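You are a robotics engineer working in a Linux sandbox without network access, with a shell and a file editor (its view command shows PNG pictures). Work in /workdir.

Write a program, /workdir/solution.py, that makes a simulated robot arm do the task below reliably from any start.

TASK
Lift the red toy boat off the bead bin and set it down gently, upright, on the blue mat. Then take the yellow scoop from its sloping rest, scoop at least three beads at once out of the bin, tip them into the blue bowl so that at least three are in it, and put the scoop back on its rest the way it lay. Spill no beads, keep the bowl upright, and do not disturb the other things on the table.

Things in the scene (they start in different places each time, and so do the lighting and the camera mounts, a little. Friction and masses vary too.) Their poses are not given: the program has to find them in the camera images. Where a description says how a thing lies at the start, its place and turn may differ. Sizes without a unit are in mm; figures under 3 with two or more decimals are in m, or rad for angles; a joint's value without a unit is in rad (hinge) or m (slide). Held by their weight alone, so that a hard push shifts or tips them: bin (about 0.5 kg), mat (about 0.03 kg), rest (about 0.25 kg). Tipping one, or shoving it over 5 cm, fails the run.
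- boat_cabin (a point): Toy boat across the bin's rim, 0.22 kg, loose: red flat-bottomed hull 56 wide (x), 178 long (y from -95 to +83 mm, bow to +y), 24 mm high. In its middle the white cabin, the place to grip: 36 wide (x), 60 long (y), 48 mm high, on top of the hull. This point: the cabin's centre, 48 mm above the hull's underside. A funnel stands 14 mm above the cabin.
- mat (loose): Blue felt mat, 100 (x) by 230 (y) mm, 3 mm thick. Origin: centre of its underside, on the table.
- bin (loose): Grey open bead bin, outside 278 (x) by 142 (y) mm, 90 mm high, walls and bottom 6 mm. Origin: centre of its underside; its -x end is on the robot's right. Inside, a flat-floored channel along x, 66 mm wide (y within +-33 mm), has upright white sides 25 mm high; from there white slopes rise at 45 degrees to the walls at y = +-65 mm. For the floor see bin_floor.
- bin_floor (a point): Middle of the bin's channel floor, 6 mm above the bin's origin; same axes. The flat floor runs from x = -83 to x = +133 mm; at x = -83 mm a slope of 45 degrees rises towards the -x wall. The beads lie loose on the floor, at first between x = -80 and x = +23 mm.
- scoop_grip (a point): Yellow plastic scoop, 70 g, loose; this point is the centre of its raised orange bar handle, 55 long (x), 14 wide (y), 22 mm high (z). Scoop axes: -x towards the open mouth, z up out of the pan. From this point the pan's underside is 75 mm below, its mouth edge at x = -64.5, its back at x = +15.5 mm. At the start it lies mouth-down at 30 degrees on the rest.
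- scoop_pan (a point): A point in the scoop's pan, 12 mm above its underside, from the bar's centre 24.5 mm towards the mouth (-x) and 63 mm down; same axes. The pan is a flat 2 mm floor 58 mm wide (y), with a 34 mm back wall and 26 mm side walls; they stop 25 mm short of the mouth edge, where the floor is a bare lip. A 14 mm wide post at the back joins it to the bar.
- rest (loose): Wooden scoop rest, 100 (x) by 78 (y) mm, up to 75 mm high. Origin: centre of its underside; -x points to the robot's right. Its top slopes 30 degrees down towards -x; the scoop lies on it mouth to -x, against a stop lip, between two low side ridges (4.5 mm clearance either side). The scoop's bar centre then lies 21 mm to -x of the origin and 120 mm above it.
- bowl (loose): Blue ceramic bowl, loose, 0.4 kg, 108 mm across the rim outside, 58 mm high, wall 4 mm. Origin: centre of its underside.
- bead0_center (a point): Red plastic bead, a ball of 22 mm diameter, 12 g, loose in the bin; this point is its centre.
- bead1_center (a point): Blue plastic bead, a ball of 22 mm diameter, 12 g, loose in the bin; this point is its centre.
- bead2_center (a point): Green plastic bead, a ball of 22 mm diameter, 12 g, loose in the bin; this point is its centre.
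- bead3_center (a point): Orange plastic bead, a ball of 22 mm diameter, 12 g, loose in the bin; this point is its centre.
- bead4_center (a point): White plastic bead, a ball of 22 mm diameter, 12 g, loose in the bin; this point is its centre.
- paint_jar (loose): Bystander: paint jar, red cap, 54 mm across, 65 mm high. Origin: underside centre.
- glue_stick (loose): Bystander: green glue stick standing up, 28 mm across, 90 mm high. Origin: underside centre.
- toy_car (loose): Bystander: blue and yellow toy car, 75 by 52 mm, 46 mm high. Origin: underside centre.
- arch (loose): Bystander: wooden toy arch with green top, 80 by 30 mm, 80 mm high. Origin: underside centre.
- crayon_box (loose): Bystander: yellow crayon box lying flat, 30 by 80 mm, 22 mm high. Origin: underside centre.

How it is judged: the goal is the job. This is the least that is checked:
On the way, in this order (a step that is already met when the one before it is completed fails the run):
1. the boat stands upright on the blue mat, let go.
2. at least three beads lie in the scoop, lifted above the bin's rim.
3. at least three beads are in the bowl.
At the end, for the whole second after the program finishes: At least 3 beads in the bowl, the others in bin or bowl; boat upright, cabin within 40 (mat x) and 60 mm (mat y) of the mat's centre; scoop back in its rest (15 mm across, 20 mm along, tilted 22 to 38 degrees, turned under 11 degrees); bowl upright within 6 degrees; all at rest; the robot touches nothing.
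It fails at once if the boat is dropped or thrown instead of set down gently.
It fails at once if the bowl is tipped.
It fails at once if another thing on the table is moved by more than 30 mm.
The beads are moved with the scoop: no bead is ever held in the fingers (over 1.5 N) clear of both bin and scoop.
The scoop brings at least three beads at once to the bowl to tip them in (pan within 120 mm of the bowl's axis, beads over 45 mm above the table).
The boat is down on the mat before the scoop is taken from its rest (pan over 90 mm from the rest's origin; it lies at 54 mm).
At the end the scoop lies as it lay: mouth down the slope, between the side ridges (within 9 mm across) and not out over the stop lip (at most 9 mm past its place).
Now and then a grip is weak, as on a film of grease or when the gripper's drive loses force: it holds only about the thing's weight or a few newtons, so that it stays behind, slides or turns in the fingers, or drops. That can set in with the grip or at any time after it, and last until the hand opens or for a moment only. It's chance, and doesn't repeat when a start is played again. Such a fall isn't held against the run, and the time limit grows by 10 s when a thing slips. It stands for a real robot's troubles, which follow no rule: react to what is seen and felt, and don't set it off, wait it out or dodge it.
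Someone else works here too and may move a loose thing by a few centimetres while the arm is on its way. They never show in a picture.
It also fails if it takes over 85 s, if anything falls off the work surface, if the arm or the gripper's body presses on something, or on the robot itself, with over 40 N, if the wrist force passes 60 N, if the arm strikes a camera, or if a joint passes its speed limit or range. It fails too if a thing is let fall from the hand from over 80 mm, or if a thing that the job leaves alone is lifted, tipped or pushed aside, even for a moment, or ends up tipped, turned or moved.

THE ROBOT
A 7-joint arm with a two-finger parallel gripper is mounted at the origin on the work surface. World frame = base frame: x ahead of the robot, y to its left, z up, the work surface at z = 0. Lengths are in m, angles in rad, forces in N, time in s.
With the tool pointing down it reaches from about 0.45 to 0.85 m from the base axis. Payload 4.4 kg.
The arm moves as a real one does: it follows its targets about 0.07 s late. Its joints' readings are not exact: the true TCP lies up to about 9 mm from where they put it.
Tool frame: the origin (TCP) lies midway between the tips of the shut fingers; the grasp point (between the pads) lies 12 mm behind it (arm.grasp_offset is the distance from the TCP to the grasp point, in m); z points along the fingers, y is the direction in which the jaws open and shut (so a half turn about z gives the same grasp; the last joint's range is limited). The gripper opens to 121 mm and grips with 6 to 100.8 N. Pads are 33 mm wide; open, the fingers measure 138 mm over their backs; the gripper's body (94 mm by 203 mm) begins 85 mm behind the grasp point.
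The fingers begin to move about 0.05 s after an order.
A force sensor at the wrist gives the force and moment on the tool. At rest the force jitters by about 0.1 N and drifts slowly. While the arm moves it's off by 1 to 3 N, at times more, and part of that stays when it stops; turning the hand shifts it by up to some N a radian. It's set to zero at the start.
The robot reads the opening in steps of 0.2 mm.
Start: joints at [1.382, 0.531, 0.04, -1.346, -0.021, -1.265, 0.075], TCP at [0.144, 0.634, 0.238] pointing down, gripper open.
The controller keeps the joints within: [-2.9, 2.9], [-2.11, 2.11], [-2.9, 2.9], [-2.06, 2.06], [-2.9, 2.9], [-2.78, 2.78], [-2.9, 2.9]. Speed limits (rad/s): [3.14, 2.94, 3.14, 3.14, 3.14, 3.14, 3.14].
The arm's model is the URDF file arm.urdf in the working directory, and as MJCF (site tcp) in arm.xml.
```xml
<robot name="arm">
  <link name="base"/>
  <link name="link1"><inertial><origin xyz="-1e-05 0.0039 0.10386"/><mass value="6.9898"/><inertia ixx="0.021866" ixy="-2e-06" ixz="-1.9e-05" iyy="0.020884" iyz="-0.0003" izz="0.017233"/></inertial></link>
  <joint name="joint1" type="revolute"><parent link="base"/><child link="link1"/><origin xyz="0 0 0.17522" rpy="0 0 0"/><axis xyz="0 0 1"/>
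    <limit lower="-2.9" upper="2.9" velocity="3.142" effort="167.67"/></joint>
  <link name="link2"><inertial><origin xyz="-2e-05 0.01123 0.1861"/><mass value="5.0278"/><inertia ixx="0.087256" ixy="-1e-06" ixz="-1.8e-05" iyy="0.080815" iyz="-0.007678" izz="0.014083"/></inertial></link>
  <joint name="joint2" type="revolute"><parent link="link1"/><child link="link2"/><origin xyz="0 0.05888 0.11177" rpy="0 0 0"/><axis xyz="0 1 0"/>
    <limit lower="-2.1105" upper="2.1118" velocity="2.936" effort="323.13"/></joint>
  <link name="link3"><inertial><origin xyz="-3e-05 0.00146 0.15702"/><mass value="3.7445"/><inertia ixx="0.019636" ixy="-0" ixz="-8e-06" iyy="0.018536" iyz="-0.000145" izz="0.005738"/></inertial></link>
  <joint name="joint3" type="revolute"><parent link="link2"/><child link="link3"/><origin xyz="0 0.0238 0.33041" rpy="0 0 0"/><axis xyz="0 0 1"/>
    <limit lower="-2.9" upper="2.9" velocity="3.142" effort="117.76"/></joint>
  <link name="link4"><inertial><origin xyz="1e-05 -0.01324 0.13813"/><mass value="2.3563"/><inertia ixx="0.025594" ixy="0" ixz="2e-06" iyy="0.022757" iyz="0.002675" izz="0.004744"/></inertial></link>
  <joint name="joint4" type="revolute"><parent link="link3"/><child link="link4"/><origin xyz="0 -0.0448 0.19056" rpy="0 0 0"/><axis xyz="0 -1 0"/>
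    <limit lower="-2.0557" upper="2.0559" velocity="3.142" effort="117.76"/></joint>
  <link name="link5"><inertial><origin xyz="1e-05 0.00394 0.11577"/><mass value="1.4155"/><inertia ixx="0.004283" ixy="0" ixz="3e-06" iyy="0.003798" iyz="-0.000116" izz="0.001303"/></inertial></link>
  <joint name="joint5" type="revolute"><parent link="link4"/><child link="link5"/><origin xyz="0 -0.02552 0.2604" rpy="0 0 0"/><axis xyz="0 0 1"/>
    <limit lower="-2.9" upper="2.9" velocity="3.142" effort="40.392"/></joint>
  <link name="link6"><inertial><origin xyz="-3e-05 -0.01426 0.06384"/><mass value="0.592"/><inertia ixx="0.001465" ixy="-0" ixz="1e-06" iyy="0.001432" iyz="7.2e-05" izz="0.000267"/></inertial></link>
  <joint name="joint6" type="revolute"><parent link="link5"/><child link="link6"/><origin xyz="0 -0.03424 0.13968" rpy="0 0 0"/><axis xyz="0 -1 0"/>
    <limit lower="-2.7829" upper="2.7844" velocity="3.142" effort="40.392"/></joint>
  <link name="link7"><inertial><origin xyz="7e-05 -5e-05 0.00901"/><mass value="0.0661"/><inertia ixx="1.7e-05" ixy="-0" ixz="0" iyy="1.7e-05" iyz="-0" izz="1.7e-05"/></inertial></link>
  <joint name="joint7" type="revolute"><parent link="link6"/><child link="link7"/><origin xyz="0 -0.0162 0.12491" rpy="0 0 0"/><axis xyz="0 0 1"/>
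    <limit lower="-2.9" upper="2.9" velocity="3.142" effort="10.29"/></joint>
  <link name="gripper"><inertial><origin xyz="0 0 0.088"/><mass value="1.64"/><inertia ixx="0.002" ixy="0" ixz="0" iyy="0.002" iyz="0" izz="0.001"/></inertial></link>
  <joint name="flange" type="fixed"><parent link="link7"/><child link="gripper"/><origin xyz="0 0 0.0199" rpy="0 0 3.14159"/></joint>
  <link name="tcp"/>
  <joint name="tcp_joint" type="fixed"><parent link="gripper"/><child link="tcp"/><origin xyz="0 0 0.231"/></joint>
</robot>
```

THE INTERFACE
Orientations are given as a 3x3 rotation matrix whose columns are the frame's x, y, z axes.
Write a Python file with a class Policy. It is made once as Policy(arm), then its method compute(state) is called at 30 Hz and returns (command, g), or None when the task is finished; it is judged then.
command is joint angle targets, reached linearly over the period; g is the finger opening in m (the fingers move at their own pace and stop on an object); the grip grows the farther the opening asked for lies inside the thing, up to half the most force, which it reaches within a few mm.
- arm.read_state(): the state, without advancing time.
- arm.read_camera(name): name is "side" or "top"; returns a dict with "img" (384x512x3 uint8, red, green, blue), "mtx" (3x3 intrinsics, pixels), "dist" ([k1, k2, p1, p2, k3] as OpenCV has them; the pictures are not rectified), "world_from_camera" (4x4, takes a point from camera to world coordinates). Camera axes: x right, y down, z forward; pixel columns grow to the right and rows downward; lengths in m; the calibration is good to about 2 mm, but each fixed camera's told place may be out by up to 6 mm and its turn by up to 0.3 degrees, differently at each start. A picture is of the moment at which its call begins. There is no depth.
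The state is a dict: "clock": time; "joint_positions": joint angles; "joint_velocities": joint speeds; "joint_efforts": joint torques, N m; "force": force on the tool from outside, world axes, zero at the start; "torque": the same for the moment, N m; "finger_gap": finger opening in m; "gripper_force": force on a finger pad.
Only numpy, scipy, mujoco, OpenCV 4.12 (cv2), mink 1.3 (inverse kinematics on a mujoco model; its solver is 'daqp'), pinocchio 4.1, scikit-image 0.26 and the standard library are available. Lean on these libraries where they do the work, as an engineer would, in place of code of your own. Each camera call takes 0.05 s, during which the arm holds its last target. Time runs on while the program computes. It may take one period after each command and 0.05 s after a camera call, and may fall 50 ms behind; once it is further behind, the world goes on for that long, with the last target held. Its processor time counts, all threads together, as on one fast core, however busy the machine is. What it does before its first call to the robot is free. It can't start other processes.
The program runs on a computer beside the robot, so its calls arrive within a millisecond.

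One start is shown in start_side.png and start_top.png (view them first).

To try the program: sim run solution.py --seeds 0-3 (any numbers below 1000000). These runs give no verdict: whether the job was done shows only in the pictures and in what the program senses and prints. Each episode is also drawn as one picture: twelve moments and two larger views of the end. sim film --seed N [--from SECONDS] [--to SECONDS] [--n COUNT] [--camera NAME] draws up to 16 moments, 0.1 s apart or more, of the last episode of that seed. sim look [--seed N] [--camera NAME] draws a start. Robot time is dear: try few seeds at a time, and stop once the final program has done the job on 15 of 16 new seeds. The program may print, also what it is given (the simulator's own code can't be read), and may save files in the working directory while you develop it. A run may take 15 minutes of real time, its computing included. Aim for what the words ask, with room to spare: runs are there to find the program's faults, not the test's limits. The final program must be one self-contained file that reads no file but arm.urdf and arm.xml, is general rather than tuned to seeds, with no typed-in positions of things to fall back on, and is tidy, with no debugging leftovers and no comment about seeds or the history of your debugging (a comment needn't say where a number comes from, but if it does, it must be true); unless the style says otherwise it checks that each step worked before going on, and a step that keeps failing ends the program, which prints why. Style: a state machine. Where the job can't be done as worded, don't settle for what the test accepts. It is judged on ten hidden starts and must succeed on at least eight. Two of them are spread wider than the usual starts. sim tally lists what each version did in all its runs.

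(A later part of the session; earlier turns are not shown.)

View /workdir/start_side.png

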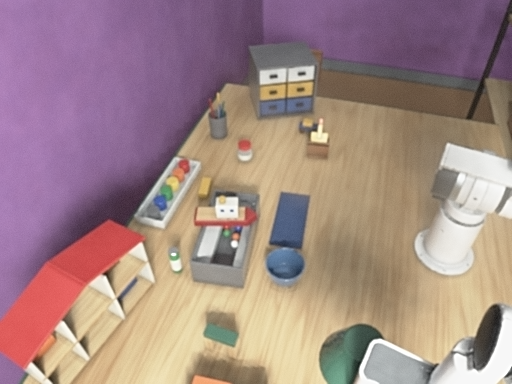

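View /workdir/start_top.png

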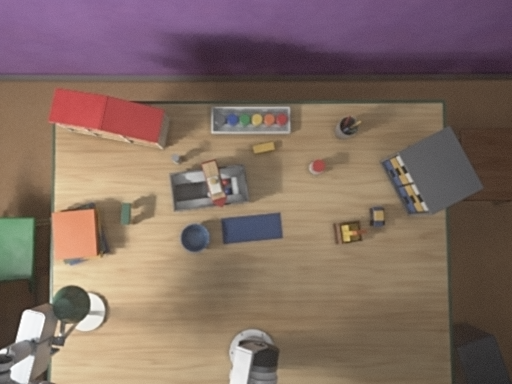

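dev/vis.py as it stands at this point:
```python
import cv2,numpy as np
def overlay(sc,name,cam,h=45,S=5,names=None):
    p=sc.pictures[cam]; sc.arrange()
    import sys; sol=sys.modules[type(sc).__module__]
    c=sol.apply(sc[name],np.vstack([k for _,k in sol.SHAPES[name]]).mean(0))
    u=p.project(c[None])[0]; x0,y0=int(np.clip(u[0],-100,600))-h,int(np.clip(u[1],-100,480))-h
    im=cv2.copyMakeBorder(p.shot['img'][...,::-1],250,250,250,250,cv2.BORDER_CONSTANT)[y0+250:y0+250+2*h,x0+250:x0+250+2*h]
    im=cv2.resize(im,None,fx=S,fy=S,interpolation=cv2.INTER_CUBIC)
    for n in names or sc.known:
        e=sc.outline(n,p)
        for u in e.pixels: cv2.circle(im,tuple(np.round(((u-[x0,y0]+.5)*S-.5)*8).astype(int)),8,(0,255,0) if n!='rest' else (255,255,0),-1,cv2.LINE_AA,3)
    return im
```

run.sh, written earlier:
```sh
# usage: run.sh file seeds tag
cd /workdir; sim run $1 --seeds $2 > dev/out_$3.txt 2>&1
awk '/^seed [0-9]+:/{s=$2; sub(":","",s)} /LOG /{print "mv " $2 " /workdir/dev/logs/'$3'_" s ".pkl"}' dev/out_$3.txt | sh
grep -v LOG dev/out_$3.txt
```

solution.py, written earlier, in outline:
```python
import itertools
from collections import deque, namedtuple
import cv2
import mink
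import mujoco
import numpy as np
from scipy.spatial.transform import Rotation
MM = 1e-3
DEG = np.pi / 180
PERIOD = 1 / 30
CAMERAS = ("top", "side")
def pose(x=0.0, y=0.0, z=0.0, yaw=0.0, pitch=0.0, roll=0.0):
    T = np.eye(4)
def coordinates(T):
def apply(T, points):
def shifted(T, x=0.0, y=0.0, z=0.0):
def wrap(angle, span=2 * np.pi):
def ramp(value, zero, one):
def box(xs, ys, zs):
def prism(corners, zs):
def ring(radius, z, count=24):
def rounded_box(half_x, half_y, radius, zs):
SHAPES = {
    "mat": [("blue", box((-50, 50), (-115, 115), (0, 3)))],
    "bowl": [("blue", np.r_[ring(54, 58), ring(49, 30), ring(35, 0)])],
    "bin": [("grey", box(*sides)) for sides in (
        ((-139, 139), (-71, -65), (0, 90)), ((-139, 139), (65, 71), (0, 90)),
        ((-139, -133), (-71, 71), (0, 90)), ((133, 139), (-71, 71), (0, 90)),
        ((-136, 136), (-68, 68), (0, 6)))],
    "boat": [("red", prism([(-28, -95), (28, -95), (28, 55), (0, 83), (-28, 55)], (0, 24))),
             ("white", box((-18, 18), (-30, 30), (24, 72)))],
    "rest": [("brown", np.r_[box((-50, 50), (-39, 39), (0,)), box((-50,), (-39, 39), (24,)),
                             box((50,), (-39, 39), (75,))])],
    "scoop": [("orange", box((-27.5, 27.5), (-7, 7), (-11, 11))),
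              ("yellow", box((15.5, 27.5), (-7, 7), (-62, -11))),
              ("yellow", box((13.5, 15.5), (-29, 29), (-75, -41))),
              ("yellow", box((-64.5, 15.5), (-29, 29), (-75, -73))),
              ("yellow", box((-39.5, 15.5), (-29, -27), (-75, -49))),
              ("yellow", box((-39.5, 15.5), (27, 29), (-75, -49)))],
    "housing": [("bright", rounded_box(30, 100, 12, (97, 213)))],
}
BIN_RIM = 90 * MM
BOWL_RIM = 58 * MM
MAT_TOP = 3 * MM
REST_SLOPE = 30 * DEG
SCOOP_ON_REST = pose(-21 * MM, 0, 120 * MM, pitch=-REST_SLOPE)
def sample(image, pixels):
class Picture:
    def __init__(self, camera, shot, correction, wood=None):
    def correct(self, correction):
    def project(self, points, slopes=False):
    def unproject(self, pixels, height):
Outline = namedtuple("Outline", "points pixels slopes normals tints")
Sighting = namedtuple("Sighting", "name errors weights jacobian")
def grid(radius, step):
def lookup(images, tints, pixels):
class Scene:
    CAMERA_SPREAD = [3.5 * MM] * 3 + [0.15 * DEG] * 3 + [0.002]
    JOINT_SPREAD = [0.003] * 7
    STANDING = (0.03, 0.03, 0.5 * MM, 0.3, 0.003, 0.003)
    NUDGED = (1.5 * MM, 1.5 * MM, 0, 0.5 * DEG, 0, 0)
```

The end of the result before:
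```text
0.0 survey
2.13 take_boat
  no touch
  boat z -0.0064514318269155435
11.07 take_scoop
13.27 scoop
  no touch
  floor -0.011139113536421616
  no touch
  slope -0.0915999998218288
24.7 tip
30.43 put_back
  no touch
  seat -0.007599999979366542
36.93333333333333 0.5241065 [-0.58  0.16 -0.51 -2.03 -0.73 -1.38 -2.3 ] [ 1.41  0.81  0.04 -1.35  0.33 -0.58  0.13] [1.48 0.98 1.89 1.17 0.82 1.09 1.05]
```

```bash
cd /workdir/dev; sh run.sh dev/rec_show.py 0 a
```

```text
seed 0: ran (50.7 s, 0.37 s of it while the program computed)
  peaks (forces smoothed over 0.04 s; joint_speed as a share of its limit): {'wrist_N': 14.46, 'joint_speed': 0.67}
  printed:
    0.0 survey
    2.52 take_boat
      look {'housing': (0.86, [0.0, -0.0, -0.0, 0.0, 0.0, 0.0]), 'boat': (0.7, [625.2, 7.3, 89.6, 86.5, 0.1, 0.0]), 'bin': (0.81, [629.5, -13.3, 0.5, 81.6, -0.0, 0.0])}
      look {'housing': (0.89, [0.0, -0.0, 0.0, 0.0, 0.0, 0.0]), 'boat': (0.71, [624.7, 8.2, 89.6, 86.6, 0.1, 0.0])}
      look {'housing': (0.87, [0.0, -0.0, 0.0, 0.0, 0.0, 0.0]), 'boat': (0.76, [2.5, 0.1, -48.1, 89.9, 0.1, -0.4])}
      look {'housing': (0.71, [0.0, 0.0, 0.0, 0.0, -0.0, -0.0]), 'boat': (0.65, [4.8, -0.3, -48.0, 89.9, 0.0, -0.6]), 'mat': (0.84, [440.2, 120.4, 0.0, -6.2, -0.0, 0.0])}
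      touch 10.83 16.0 [-0.79256716 -1.55878336  9.56558209]
      boat z -0.0009602499818342353
    14.7 take_scoop
      look {'housing': (0.86, [-0.0, 0.0, 0.0, 0.0, -0.0, -0.0]), 'scoop': (0.46, [581.8, 383.3, 119.7, 83.6, -30.0, 0.0]), 'rest': (0.48, [581.6, 394.8, -0.1, 83.0, 0.0, -0.0]), 'boat': (0.82, [439.7, 125.1, -0.8, -6.8, 0.1, 0.1])}
      look {'housing': (0.85, [-0.0, 0.0, 0.0, 0.0, -0.0, -0.0]), 'scoop': (0.51, [580.4, 382.5, 119.7, 83.1, -30.0, 0.0])}
      look {'housing': (0.92, [0.0, 0.0, 0.0, 0.0, -0.0, -0.0]), 'scoop': (0.59, [-1.4, -0.0, 3.5, -0.1, -12.8, -0.1])}
    17.8 scoop
      look {'housing': (0.91, [0.0, 0.1, 0.0, 0.0, 0.0, -0.0]), 'scoop': (0.53, [-2.3, 0.1, 4.0, -0.1, -13.8, -0.0]), 'bin': (0.79, [630.8, -11.5, 0.8, 81.7, -0.1, 0.0])}
      look {'housing': (0.88, [0.0, 0.1, 0.0, -0.0, 0.0, -0.0]), 'scoop': (0.58, [-2.6, 0.3, 4.0, -0.1, -14.0, 0.1]), 'bin': (0.81, [631.3, -11.0, 0.9, 81.8, -0.1, 0.1])}
      touch 21.97 8.4 [-0.78070787  0.4321999   4.36495966]
      floor 0.0022221333217611657
      touch 25.3 17.2 [-0.14286457  1.53003224  0.95545633]
      slope -0.08763999986274171
      look {'housing': (0.44, [0.1, 0.0, 0.1, 0.0, 0.0, 0.0]), 'scoop': (0.65, [-3.5, 0.5, 4.0, -0.1, -13.7, 0.4]), 'bin': (0.83, [631.0, -12.3, 1.0, 81.7, -0.1, 0.0])}
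    29.0 tip
      look {'housing': (0.62, [0.1, 0.0, 0.2, 0.0, 0.0, 0.0]), 'scoop': (0.66, [-4.2, 0.5, 4.0, -0.3, -13.8, 0.5]), 'bowl': (0.83, [449.4, -283.1, 0.2, -3.6, 0.1, -0.0])}
      look {'housing': (0.73, [0.1, 0.0, 0.2, 0.0, 0.0, 0.0]), 'scoop': (0.56, [-5.2, 0.4, 3.8, -0.4, -13.8, 0.4])}
    35.37 put_back
      look {'housing': (0.77, [0.2, 0.1, 0.2, 0.0, 0.0, -0.0])}
      look {'housing': (0.76, [0.1, 0.1, 0.2, 0.0, 0.0, -0.0])}
      look {'housing': (0.7, [0.1, 0.1, 0.2, 0.0, 0.0, -0.0])}
      look {'housing': (0.83, [0.1, 0.1, 0.3, 0.0, 0.0, 0.0])}
      look {'housing': (0.38, [0.1, 0.1, 0.3, 0.0, 0.0, 0.0])}
    44.23 put_back
      look {'housing': (0.9, [0.1, 0.1, 0.3, 0.0, 0.0, 0.0]), 'scoop': (0.5, [-4.5, 0.5, 3.7, -0.5, -13.6, 0.4])}
      touch 47.87 6.8 [ 1.52291599 -0.28365727  0.39329133]
      seat 0.006760000198495514
      look {'housing': (0.88, [0.1, 0.1, 0.3, 0.0, 0.0, 0.0]), 'scoop': (0.52, [579.5, 384.3, 128.4, 81.6, -28.6, 0.7])}
seed 0 drawn, picture: /workdir/pics/film_14_0.png
1 run
```

View /workdir/pics/film_14_0.png

```bash
cd /workdir/dev; cat > lg.py <<'E'
import os; os.environ['OMP_NUM_THREADS']='1'; os.environ['OPENBLAS_NUM_THREADS']='1'
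import sys,pickle,numpy as np,cv2,time
os.chdir('/workdir'); sys.path.insert(0,'/workdir')
import solution as sol; from solution import *; from vis import *
np.set_printoptions(precision=2,suppress=True,linewidth=220)
U=np.array([1e3,1e3,1e3,1/DEG,1/DEG,1/DEG])
def load(tag):
    f=open(f'dev/logs/{tag}.pkl','rb'); ticks=[];looks=[];cur={}
    while True:
        try: x=pickle.load(f)
        except Exception: break
        if x[0]=='tick': ticks.append(x[1:])
        elif x[0]=='cam': cur[x[1]]=x[2]; cur['est']=x[3]
        elif 'side' in cur: cur['state']=x[1]; looks.append(cur); cur={}
    return ticks,looks
def restore(s,l):
    m,c,k,h=l['est']; s.mean,s.cov,s.known,s.held=m.copy(),c.copy(),set(k),set(h); s.observe([l[n] for n in CAMERAS],l['state'])
def mosaic(ims,n,fn='dev/a.png'):
    ims=ims+[np.zeros_like(ims[0])]*(-len(ims)%n); cv2.imwrite(fn,np.vstack([np.hstack(ims[i:i+n]) for i in range(0,len(ims),n)]))
def trace(ticks,a,b,step=1):
    for st,r in ticks[::step]:
        if a<=st['clock']<=b: print('%.2f'%st['clock'],st['force'],st['torque'].round(3).tolist(),'gap %.1f gf %.1f'%(st['finger_gap']*1e3,st['gripper_force']))
E
cat > t3.py <<'E'
from lg import *
T,L=load('a_0'); s=Scene(.0115); restore(s,L[0]); print([round(l['state']['clock'],1) for l in L])
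out=[]
for i in (7,8,9,10,11,12,13,14,15,16,17,18):
    restore(s,L[i]); out+=[overlay(s,'scoop',1,42,4,['mat']),overlay(s,'scoop',0,28,6,['mat'])]
for i in (7,11,18):
    restore(s,L[i]); out+=[overlay(s,'rest',1,42,4,['mat']),overlay(s,'rest',0,28,6,['mat'])]
mosaic(out,6)
trace(T,4.7,5.9,3);trace(T,10.5,11.2);trace(T,15.3,17.2,3);trace(T,21.7,22.2);trace(T,22.3,24.9,4);trace(T,25,25.7);trace(T,25.7,28,4);trace(T,47.5,48.5)
E
python t3.py
```

View /workdir/dev/a.png

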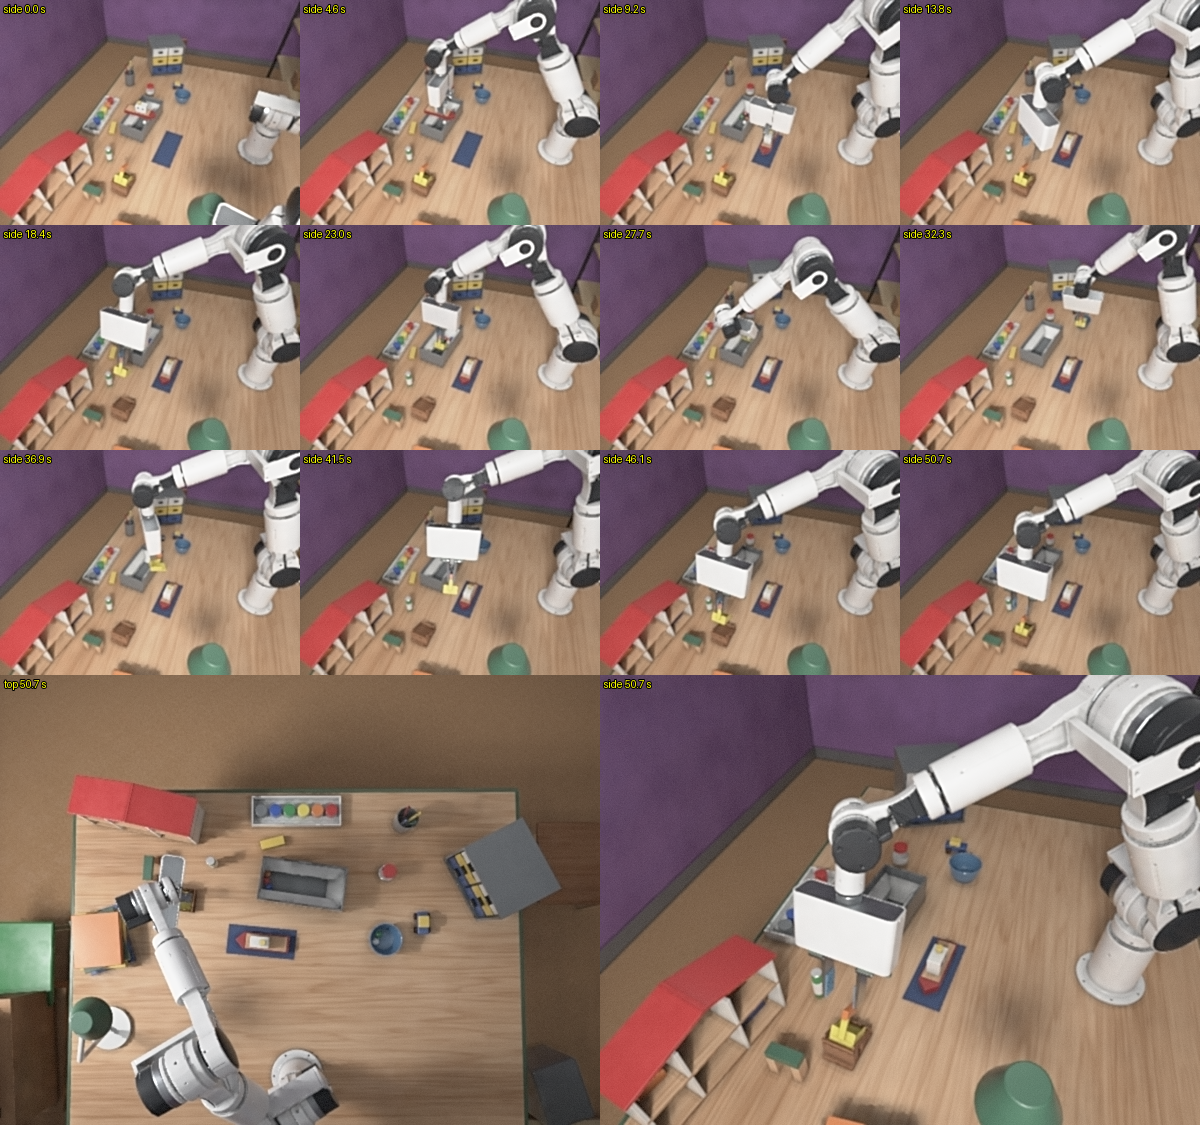

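```text
[0.1, 2.8, 3.9, 5.6, 8.8, 15.0, 16.0, 17.8, 19.5, 20.5, 29.0, 30.6, 31.9, 37.8, 38.8, 41.1, 42.6, 44.2, 46.3, 49.4]
4.77 [-1.21 -0.5   2.97] [0.11, 0.359, 0.014] gap 35.8 gf 50.3
4.87 [ 0.9  -0.99 -2.74] [-0.081, -0.074, -0.018] gap 35.8 gf 50.3
4.97 [ 0.56 -0.7  -3.5 ] [-0.046, -0.007, -0.006] gap 35.8 gf 50.3
5.07 [ 0.65 -1.14 -3.06] [-0.047, -0.029, -0.005] gap 35.8 gf 50.3
5.17 [ 0.28 -1.63 -1.52] [-0.063, -0.041, 0.003] gap 35.8 gf 50.3
5.27 [ 0.98 -1.08 -0.95] [-0.072, -0.04, -0.017] gap 35.8 gf 50.3
5.37 [ 0.9 -0.7 -2.2] [-0.061, -0.057, -0.003] gap 35.8 gf 50.3
5.47 [ 0.57 -0.7  -2.27] [-0.067, -0.027, -0.01] gap 35.8 gf 50.3
5.67 [ 0.7  -0.76 -2.04] [-0.053, -0.04, 0.006] gap 35.8 gf 50.3
5.77 [ 0.87 -0.87 -2.23] [-0.072, -0.05, 0.001] gap 35.8 gf 50.3
5.87 [ 1.06 -0.89 -2.06] [-0.065, -0.067, -0.004] gap 35.8 gf 50.3
10.50 [-0.14 -1.45 -1.8 ] [-0.1, 0.013, -0.018] gap 35.8 gf 50.3
10.53 [-0.11 -1.5  -1.97] [-0.108, 0.02, -0.01] gap 35.8 gf 50.3
10.57 [-0.32 -1.72 -2.01] [-0.101, 0.002, -0.007] gap 35.8 gf 50.3
10.60 [ 0.12 -1.51 -1.69] [-0.088, -0.0, -0.012] gap 35.8 gf 50.3
10.63 [-0.02 -1.79 -1.79] [-0.1, -0.003, -0.014] gap 35.8 gf 50.3
10.67 [ 0.03 -1.64 -1.71] [-0.104, 0.013, -0.019] gap 35.8 gf 50.3
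10.70 [ 0.08 -1.6  -1.82] [-0.103, 0.014, -0.016] gap 35.8 gf 50.3
10.73 [-0.19 -1.68 -2.08] [-0.102, 0.013, -0.015] gap 35.8 gf 50.3
10.77 [-0.44 -1.54 -1.74] [-0.101, 0.015, -0.008] gap 35.8 gf 50.3
10.80 [-0.42 -1.69 -1.95] [-0.108, 0.01, -0.019] gap 35.8 gf 50.3
10.83 [-1.06 -3.27  7.64] [0.067, 0.155, -0.044] gap 35.8 gf 50.3
10.87 [-1.78  0.93 23.6 ] [0.916, 0.873, -0.056] gap 35.8 gf 50.4
10.90 [-0.52 -0.34  0.51] [0.406, 0.113, -0.008] gap 35.8 gf 50.4
10.93 [-0.18 -1.83 -0.01] [-0.128, 0.025, -0.025] gap 36.5 gf 0.0
10.97 [ 0.01 -1.43  0.31] [-0.121, -0.007, -0.03] gap 39.4 gf 0.0
11.00 [ 0.09 -1.42  0.01] [-0.113, 0.013, -0.015] gap 43.6 gf 0.0
11.03 [-0.22 -1.64  0.17] [-0.115, 0.026, -0.026] gap 48.4 gf 0.0
11.07 [-0.14 -1.45 -0.06] [-0.122, 0.017, -0.018] gap 53.7 gf 0.0
11.10 [-0.21 -1.74  0.03] [-0.116, 0.015, -0.013] gap 59.0 gf 0.0
11.13 [-0.18 -1.78 -0.14] [-0.121, 0.011, -0.013] gap 64.4 gf 0.0
11.17 [-0.48 -1.51 -0.03] [-0.115, 0.009, -0.022] gap 69.9 gf 0.0
11.20 [-0.21 -1.48 -0.05] [-0.137, 0.009, -0.012] gap 74.8 gf 0.0
15.37 [ 0.11 -0.33  1.03] [-0.423, 0.046, -0.003] gap 60.0 gf 0.0
15.47 [-0.11  0.08 -0.33] [-0.443, 0.062, -0.004] gap 60.0 gf 0.0
15.57 [ 0.18 -0.14 -1.51] [-0.459, 0.046, -0.01] gap 60.0 gf 0.0
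15.67 [ 0.16  0.09 -1.8 ] [-0.473, 0.053, 0.005] gap 60.0 gf 0.0
15.77 [-0.05 -0.06  0.15] [-0.442, 0.058, 0.008] gap 60.0 gf 0.0
15.87 [-0.19  0.34  0.36] [-0.43, 0.061, 0.002] gap 60.0 gf 0.0
16.07 [-0.12  0.03  0.06] [-0.424, 0.057, 0.013] gap 60.0 gf 0.0
16.17 [-0.16  0.16  0.28] [-0.429, 0.061, 0.005] gap 52.3 gf 0.0
16.27 [-0.19 -0.04  0.29] [-0.421, 0.046, 0.0] gap 36.8 gf 0.0
16.37 [-0.17  0.12  0.3 ] [-0.421, 0.057, 0.005] gap 20.3 gf 0.0
16.47 [-0.26  0.39  0.01] [-0.363, 0.031, 0.003] gap 13.8 gf 50.4
16.57 [-1.03 -0.07  2.69] [-0.39, 0.255, 0.056] gap 13.8 gf 50.4
16.67 [-1.55 -0.46  3.85] [-0.397, 0.343, 0.071] gap 13.8 gf 50.4
16.77 [-2.4  -1.23  5.16] [-0.461, 0.523, 0.117] gap 13.8 gf 50.4
16.87 [ 0.32  0.22 -1.44] [-0.494, 0.02, -0.013] gap 13.8 gf 50.4
16.97 [-0.66 -0.28 -2.96] [-0.545, 0.087, 0.018] gap 13.8 gf 50.4
17.07 [-0.15 -0.81 -1.9 ] [-0.516, 0.046, 0.012] gap 13.8 gf 50.4
17.17 [-0.2   0.31  0.28] [-0.473, 0.053, 0.005] gap 13.8 gf 50.4
21.70 [-0.27 -0.02 -0.41] [-0.527, 0.079, -0.012] gap 13.8 gf 50.4
21.73 [-0.03  0.22 -0.41] [-0.529, 0.064, 0.012] gap 13.8 gf 50.4
21.77 [ 0.14  0.49 -0.14] [-0.518, 0.068, 0.003] gap 13.8 gf 50.4
21.80 [ 0.06  0.21 -0.19] [-0.516, 0.072, 0.01] gap 13.8 gf 50.4
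21.83 [ 0.12  0.33 -0.2 ] [-0.515, 0.069, -0.001] gap 13.8 gf 50.4
21.87 [0.11 0.14 0.08] [-0.518, 0.06, -0.004] gap 13.8 gf 50.4
21.90 [-0.13  0.17 -0.13] [-0.514, 0.059, -0.008] gap 13.8 gf 50.4
21.93 [-0.01  0.13  0.18] [-0.51, 0.063, -0.012] gap 13.8 gf 50.4
21.97 [-0.75  0.58  4.28] [-0.197, 0.147, 0.04] gap 13.8 gf 50.4
22.00 [-0.9   0.79  8.18] [-0.101, 0.203, 0.032] gap 13.8 gf 50.4
22.03 [-0.65 -0.02  5.34] [-0.399, 0.227, 0.022] gap 13.8 gf 50.4
22.07 [ 0.14 -0.32  1.66] [-0.586, 0.079, -0.004] gap 13.8 gf 50.4
22.10 [ 0.26  0.01 -0.19] [-0.52, 0.022, -0.019] gap 13.8 gf 50.4
22.13 [-0.22  0.1  -0.67] [-0.525, 0.082, 0.002] gap 13.8 gf 50.4
22.17 [-0.51  0.23 -0.46] [-0.517, 0.101, 0.025] gap 13.8 gf 50.4
22.20 [-0.24  0.15 -0.22] [-0.505, 0.091, 0.001] gap 13.8 gf 50.4
22.30 [ 0.05  0.54 -0.29] [-0.5, 0.059, 0.005] gap 13.8 gf 50.4
22.43 [ 0.05  0.81 -0.29] [-0.445, 0.054, -0.002] gap 13.8 gf 50.4
22.57 [-0.04  0.32  0.08] [-0.41, 0.033, 0.001] gap 13.8 gf 50.4
22.70 [-0.1   0.62 -0.12] [-0.342, 0.038, 0.011] gap 13.8 gf 50.4
22.83 [ 0.41  0.78 -0.52] [-0.24, 0.035, 0.014] gap 13.8 gf 50.4
22.97 [-0.85  0.43 -0.77] [-0.096, 0.01, -0.008] gap 13.8 gf 50.4
23.10 [-0.5   0.74 -0.34] [-0.075, 0.015, 0.004] gap 13.8 gf 50.4
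23.23 [-0.23  0.55 -0.63] [0.069, -0.018, 0.012] gap 13.8 gf 50.4
23.37 [ 0.14  0.45 -0.51] [0.098, -0.025, 0.008] gap 13.8 gf 50.4
23.50 [-0.03  0.72 -1.18] [0.191, -0.039, 0.005] gap 13.8 gf 50.4
23.63 [ 0.04  0.22 -1.03] [0.188, -0.041, 0.001] gap 13.8 gf 50.4
23.77 [-0.03  0.22 -1.07] [0.211, -0.049, -0.006] gap 13.8 gf 50.4
23.90 [ 0.06  0.49 -0.91] [0.215, -0.05, -0.002] gap 13.8 gf 50.4
24.03 [-0.11  0.53 -1.13] [0.267, -0.055, 0.001] gap 13.8 gf 50.4
24.17 [-0.02  0.61 -0.99] [0.243, -0.056, 0.002] gap 13.8 gf 50.4
24.30 [ 0.17  0.37 -1.09] [0.227, -0.048, 0.003] gap 13.8 gf 50.4
24.43 [ 0.07  0.28 -0.96] [0.228, -0.043, -0.004] gap 13.8 gf 50.4
24.57 [ 0.    0.65 -0.94] [0.233, -0.046, -0.004] gap 13.8 gf 50.4
24.70 [-0.31  0.55 -1.25] [0.211, -0.021, 0.005] gap 13.8 gf 50.4
24.83 [-0.19  0.67 -1.1 ] [0.192, -0.034, -0.006] gap 13.8 gf 50.4
25.00 [-0.26  0.37 -1.19] [0.2, -0.04, 0.015] gap 13.8 gf 50.4
25.03 [ 0.06  0.51 -1.28] [0.2, -0.034, -0.003] gap 13.8 gf 50.4
25.07 [ 0.09  0.53 -1.11] [0.196, -0.021, -0.01] gap 13.8 gf 50.4
25.10 [-0.19  0.33 -1.19] [0.194, -0.036, -0.005] gap 13.8 gf 50.4
25.13 [-0.01  0.45 -1.2 ] [0.19, -0.032, -0.001] gap 13.8 gf 50.4
25.17 [-0.04  0.41 -1.27] [0.19, -0.05, 0.008] gap 13.8 gf 50.4
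25.20 [ 0.    0.39 -1.08] [0.193, -0.032, -0.007] gap 13.8 gf 50.4
25.23 [ 0.12  0.08 -1.13] [0.198, -0.027, -0.0] gap 13.8 gf 50.4
25.27 [-0.04  0.14 -1.28] [0.202, -0.028, -0.01] gap 13.8 gf 50.4
25.30 [-0.15  1.84  0.  ] [0.665, -0.027, 0.004] gap 13.8 gf 50.4
25.33 [-0.23  1.84 -0.14] [0.636, -0.014, -0.008] gap 13.8 gf 50.4
25.37 [-0.2   1.09 -0.49] [0.317, -0.036, 0.002] gap 13.8 gf 50.4
25.40 [-0.1   0.29 -0.93] [0.169, -0.036, 0.006] gap 13.8 gf 50.4
25.43 [-0.07  0.45 -1.06] [0.17, -0.021, -0.002] gap 13.8 gf 50.4
25.47 [ 0.05  0.35 -1.07] [0.167, -0.033, 0.004] gap 13.8 gf 50.4
25.50 [-0.04  0.48 -1.15] [0.185, -0.045, -0.004] gap 13.8 gf 50.4
25.53 [-0.12  0.43 -0.9 ] [0.179, -0.033, 0.005] gap 13.8 gf 50.4
25.57 [ 0.06  0.21 -1.35] [0.171, -0.04, 0.003] gap 13.8 gf 50.4
25.60 [-0.08  0.09 -1.08] [0.165, -0.052, 0.007] gap 13.8 gf 50.4
25.63 [-0.03  0.27 -1.  ] [0.161, -0.045, 0.006] gap 13.8 gf 50.4
25.67 [-0.03  0.24 -1.37] [0.167, -0.031, 0.003] gap 13.8 gf 50.4
25.70 [ 0.12  0.65 -1.35] [0.243, -0.091, 0.001] gap 13.8 gf 50.4
25.77 [-0.02  1.1  -1.47] [0.27, -0.035, -0.015] gap 13.8 gf 50.4
25.90 [-0.08  0.66 -1.55] [0.208, -0.045, -0.0] gap 13.8 gf 50.4
26.03 [-0.04 -0.62 -0.46] [0.109, -0.03, 0.017] gap 13.8 gf 50.4
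26.17 [-0.51 -1.02 -1.52] [0.073, 0.009, 0.0] gap 13.8 gf 50.4
26.30 [ 0.04 -0.36 -1.22] [0.17, -0.045, 0.008] gap 13.8 gf 50.4
26.43 [-0.03 -0.86 -1.08] [0.307, -0.027, 0.003] gap 13.8 gf 50.4
26.57 [-0.01 -0.43 -1.05] [0.456, -0.049, 0.002] gap 13.8 gf 50.4
26.70 [-0.36  0.64 -1.45] [0.656, -0.08, 0.005] gap 13.8 gf 50.4
26.83 [-0.76  0.48 -1.61] [0.788, -0.119, -0.008] gap 13.8 gf 50.4
26.97 [-0.32  0.5  -1.61] [0.906, -0.141, -0.006] gap 13.8 gf 50.4
27.10 [ 0.2   0.29 -1.3 ] [1.028, -0.133, -0.001] gap 13.8 gf 50.4
27.23 [-0.06  0.05 -1.42] [0.935, -0.151, -0.002] gap 13.8 gf 50.4
27.37 [-0.04  0.24 -1.71] [1.044, -0.15, 0.0] gap 13.8 gf 50.4
27.50 [-0.01  0.63 -1.52] [1.09, -0.165, -0.007] gap 13.8 gf 50.4
27.63 [-0.09  0.48 -1.33] [1.098, -0.174, 0.006] gap 13.8 gf 50.4
27.77 [-0.03  0.37 -1.42] [1.103, -0.174, -0.011] gap 13.8 gf 50.4
27.90 [-0.24  0.1  -1.45] [1.111, -0.161, 0.018] gap 13.8 gf 50.4
47.50 [ 0.03  0.05 -0.14] [-0.479, -0.039, -0.012] gap 13.8 gf 50.4
47.53 [ 0.18 -0.24 -0.24] [-0.465, -0.031, -0.011] gap 13.8 gf 50.4
47.57 [ 0.29  0.27 -0.19] [-0.482, -0.097, -0.011] gap 13.8 gf 50.4
47.60 [ 0.55  0.01 -0.17] [-0.486, -0.164, -0.02] gap 13.8 gf 50.4
47.63 [ 0.54 -0.04 -0.24] [-0.496, -0.22, -0.039] gap 13.8 gf 50.4
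47.67 [ 0.73 -0.11 -0.1 ] [-0.469, -0.193, -0.027] gap 13.8 gf 50.4
47.70 [ 0.5   0.01 -0.01] [-0.478, -0.19, -0.034] gap 13.8 gf 50.4
47.73 [ 0.64 -0.03  0.02] [-0.486, -0.244, -0.052] gap 13.8 gf 50.4
47.77 [0.95 0.03 0.02] [-0.48, -0.272, -0.063] gap 13.8 gf 50.4
47.80 [ 0.98 -0.    0.17] [-0.489, -0.295, -0.072] gap 13.8 gf 50.4
47.83 [1.07 0.04 0.01] [-0.479, -0.298, -0.07] gap 13.8 gf 50.4
47.87 [ 1.31 -0.    0.11] [-0.494, -0.288, -0.087] gap 13.8 gf 50.4
47.90 [ 1.6   0.2  -0.51] [-0.471, -0.342, -0.09] gap 13.8 gf 50.4
47.93 [ 1.02  0.16 -0.34] [-0.511, -0.196, -0.052] gap 13.8 gf 50.4
47.97 [0.11 0.12 0.2 ] [-0.437, 0.046, 0.007] gap 14.5 gf 0.0
48.00 [-0.17  0.06  0.48] [-0.433, 0.043, 0.005] gap 17.4 gf 0.0
48.03 [-0.01  0.08  0.43] [-0.425, 0.049, 0.005] gap 21.5 gf 0.0
48.07 [0.06 0.06 0.23] [-0.45, 0.039, 0.004] gap 26.4 gf 0.0
48.10 [0.1  0.11 0.31] [-0.432, 0.032, -0.005] gap 31.7 gf 0.0
48.13 [ 0.05 -0.1   0.44] [-0.438, 0.049, -0.005] gap 37.0 gf 0.0
48.17 [-0.13 -0.05  0.22] [-0.438, 0.04, -0.001] gap 42.4 gf 0.0
48.20 [0.08 0.08 0.51] [-0.442, 0.034, -0.001] gap 47.9 gf 0.0
48.23 [-0.13  0.    0.34] [-0.447, 0.046, 0.011] gap 53.2 gf 0.0
48.27 [-0.18  0.14  0.51] [-0.43, 0.028, -0.003] gap 56.6 gf 0.0
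48.30 [-0.07  0.03  0.55] [-0.439, 0.042, -0.005] gap 58.3 gf 0.0
48.33 [ 0.06 -0.1   0.51] [-0.439, 0.046, 0.003] gap 59.3 gf 0.0
48.37 [-0.09  0.11  0.25] [-0.433, 0.045, 0.008] gap 59.5 gf 0.0
48.40 [0.12 0.21 0.25] [-0.431, 0.039, 0.008] gap 59.8 gf 0.0
48.43 [-0.01  0.04  0.22] [-0.435, 0.034, -0.005] gap 60.0 gf 0.0
48.47 [0.17 0.16 0.07] [-0.44, 0.033, -0.007] gap 60.0 gf 0.0
48.50 [-0.01 -0.08 -0.22] [-0.446, 0.028, -0.006] gap 60.0 gf 0.0
```

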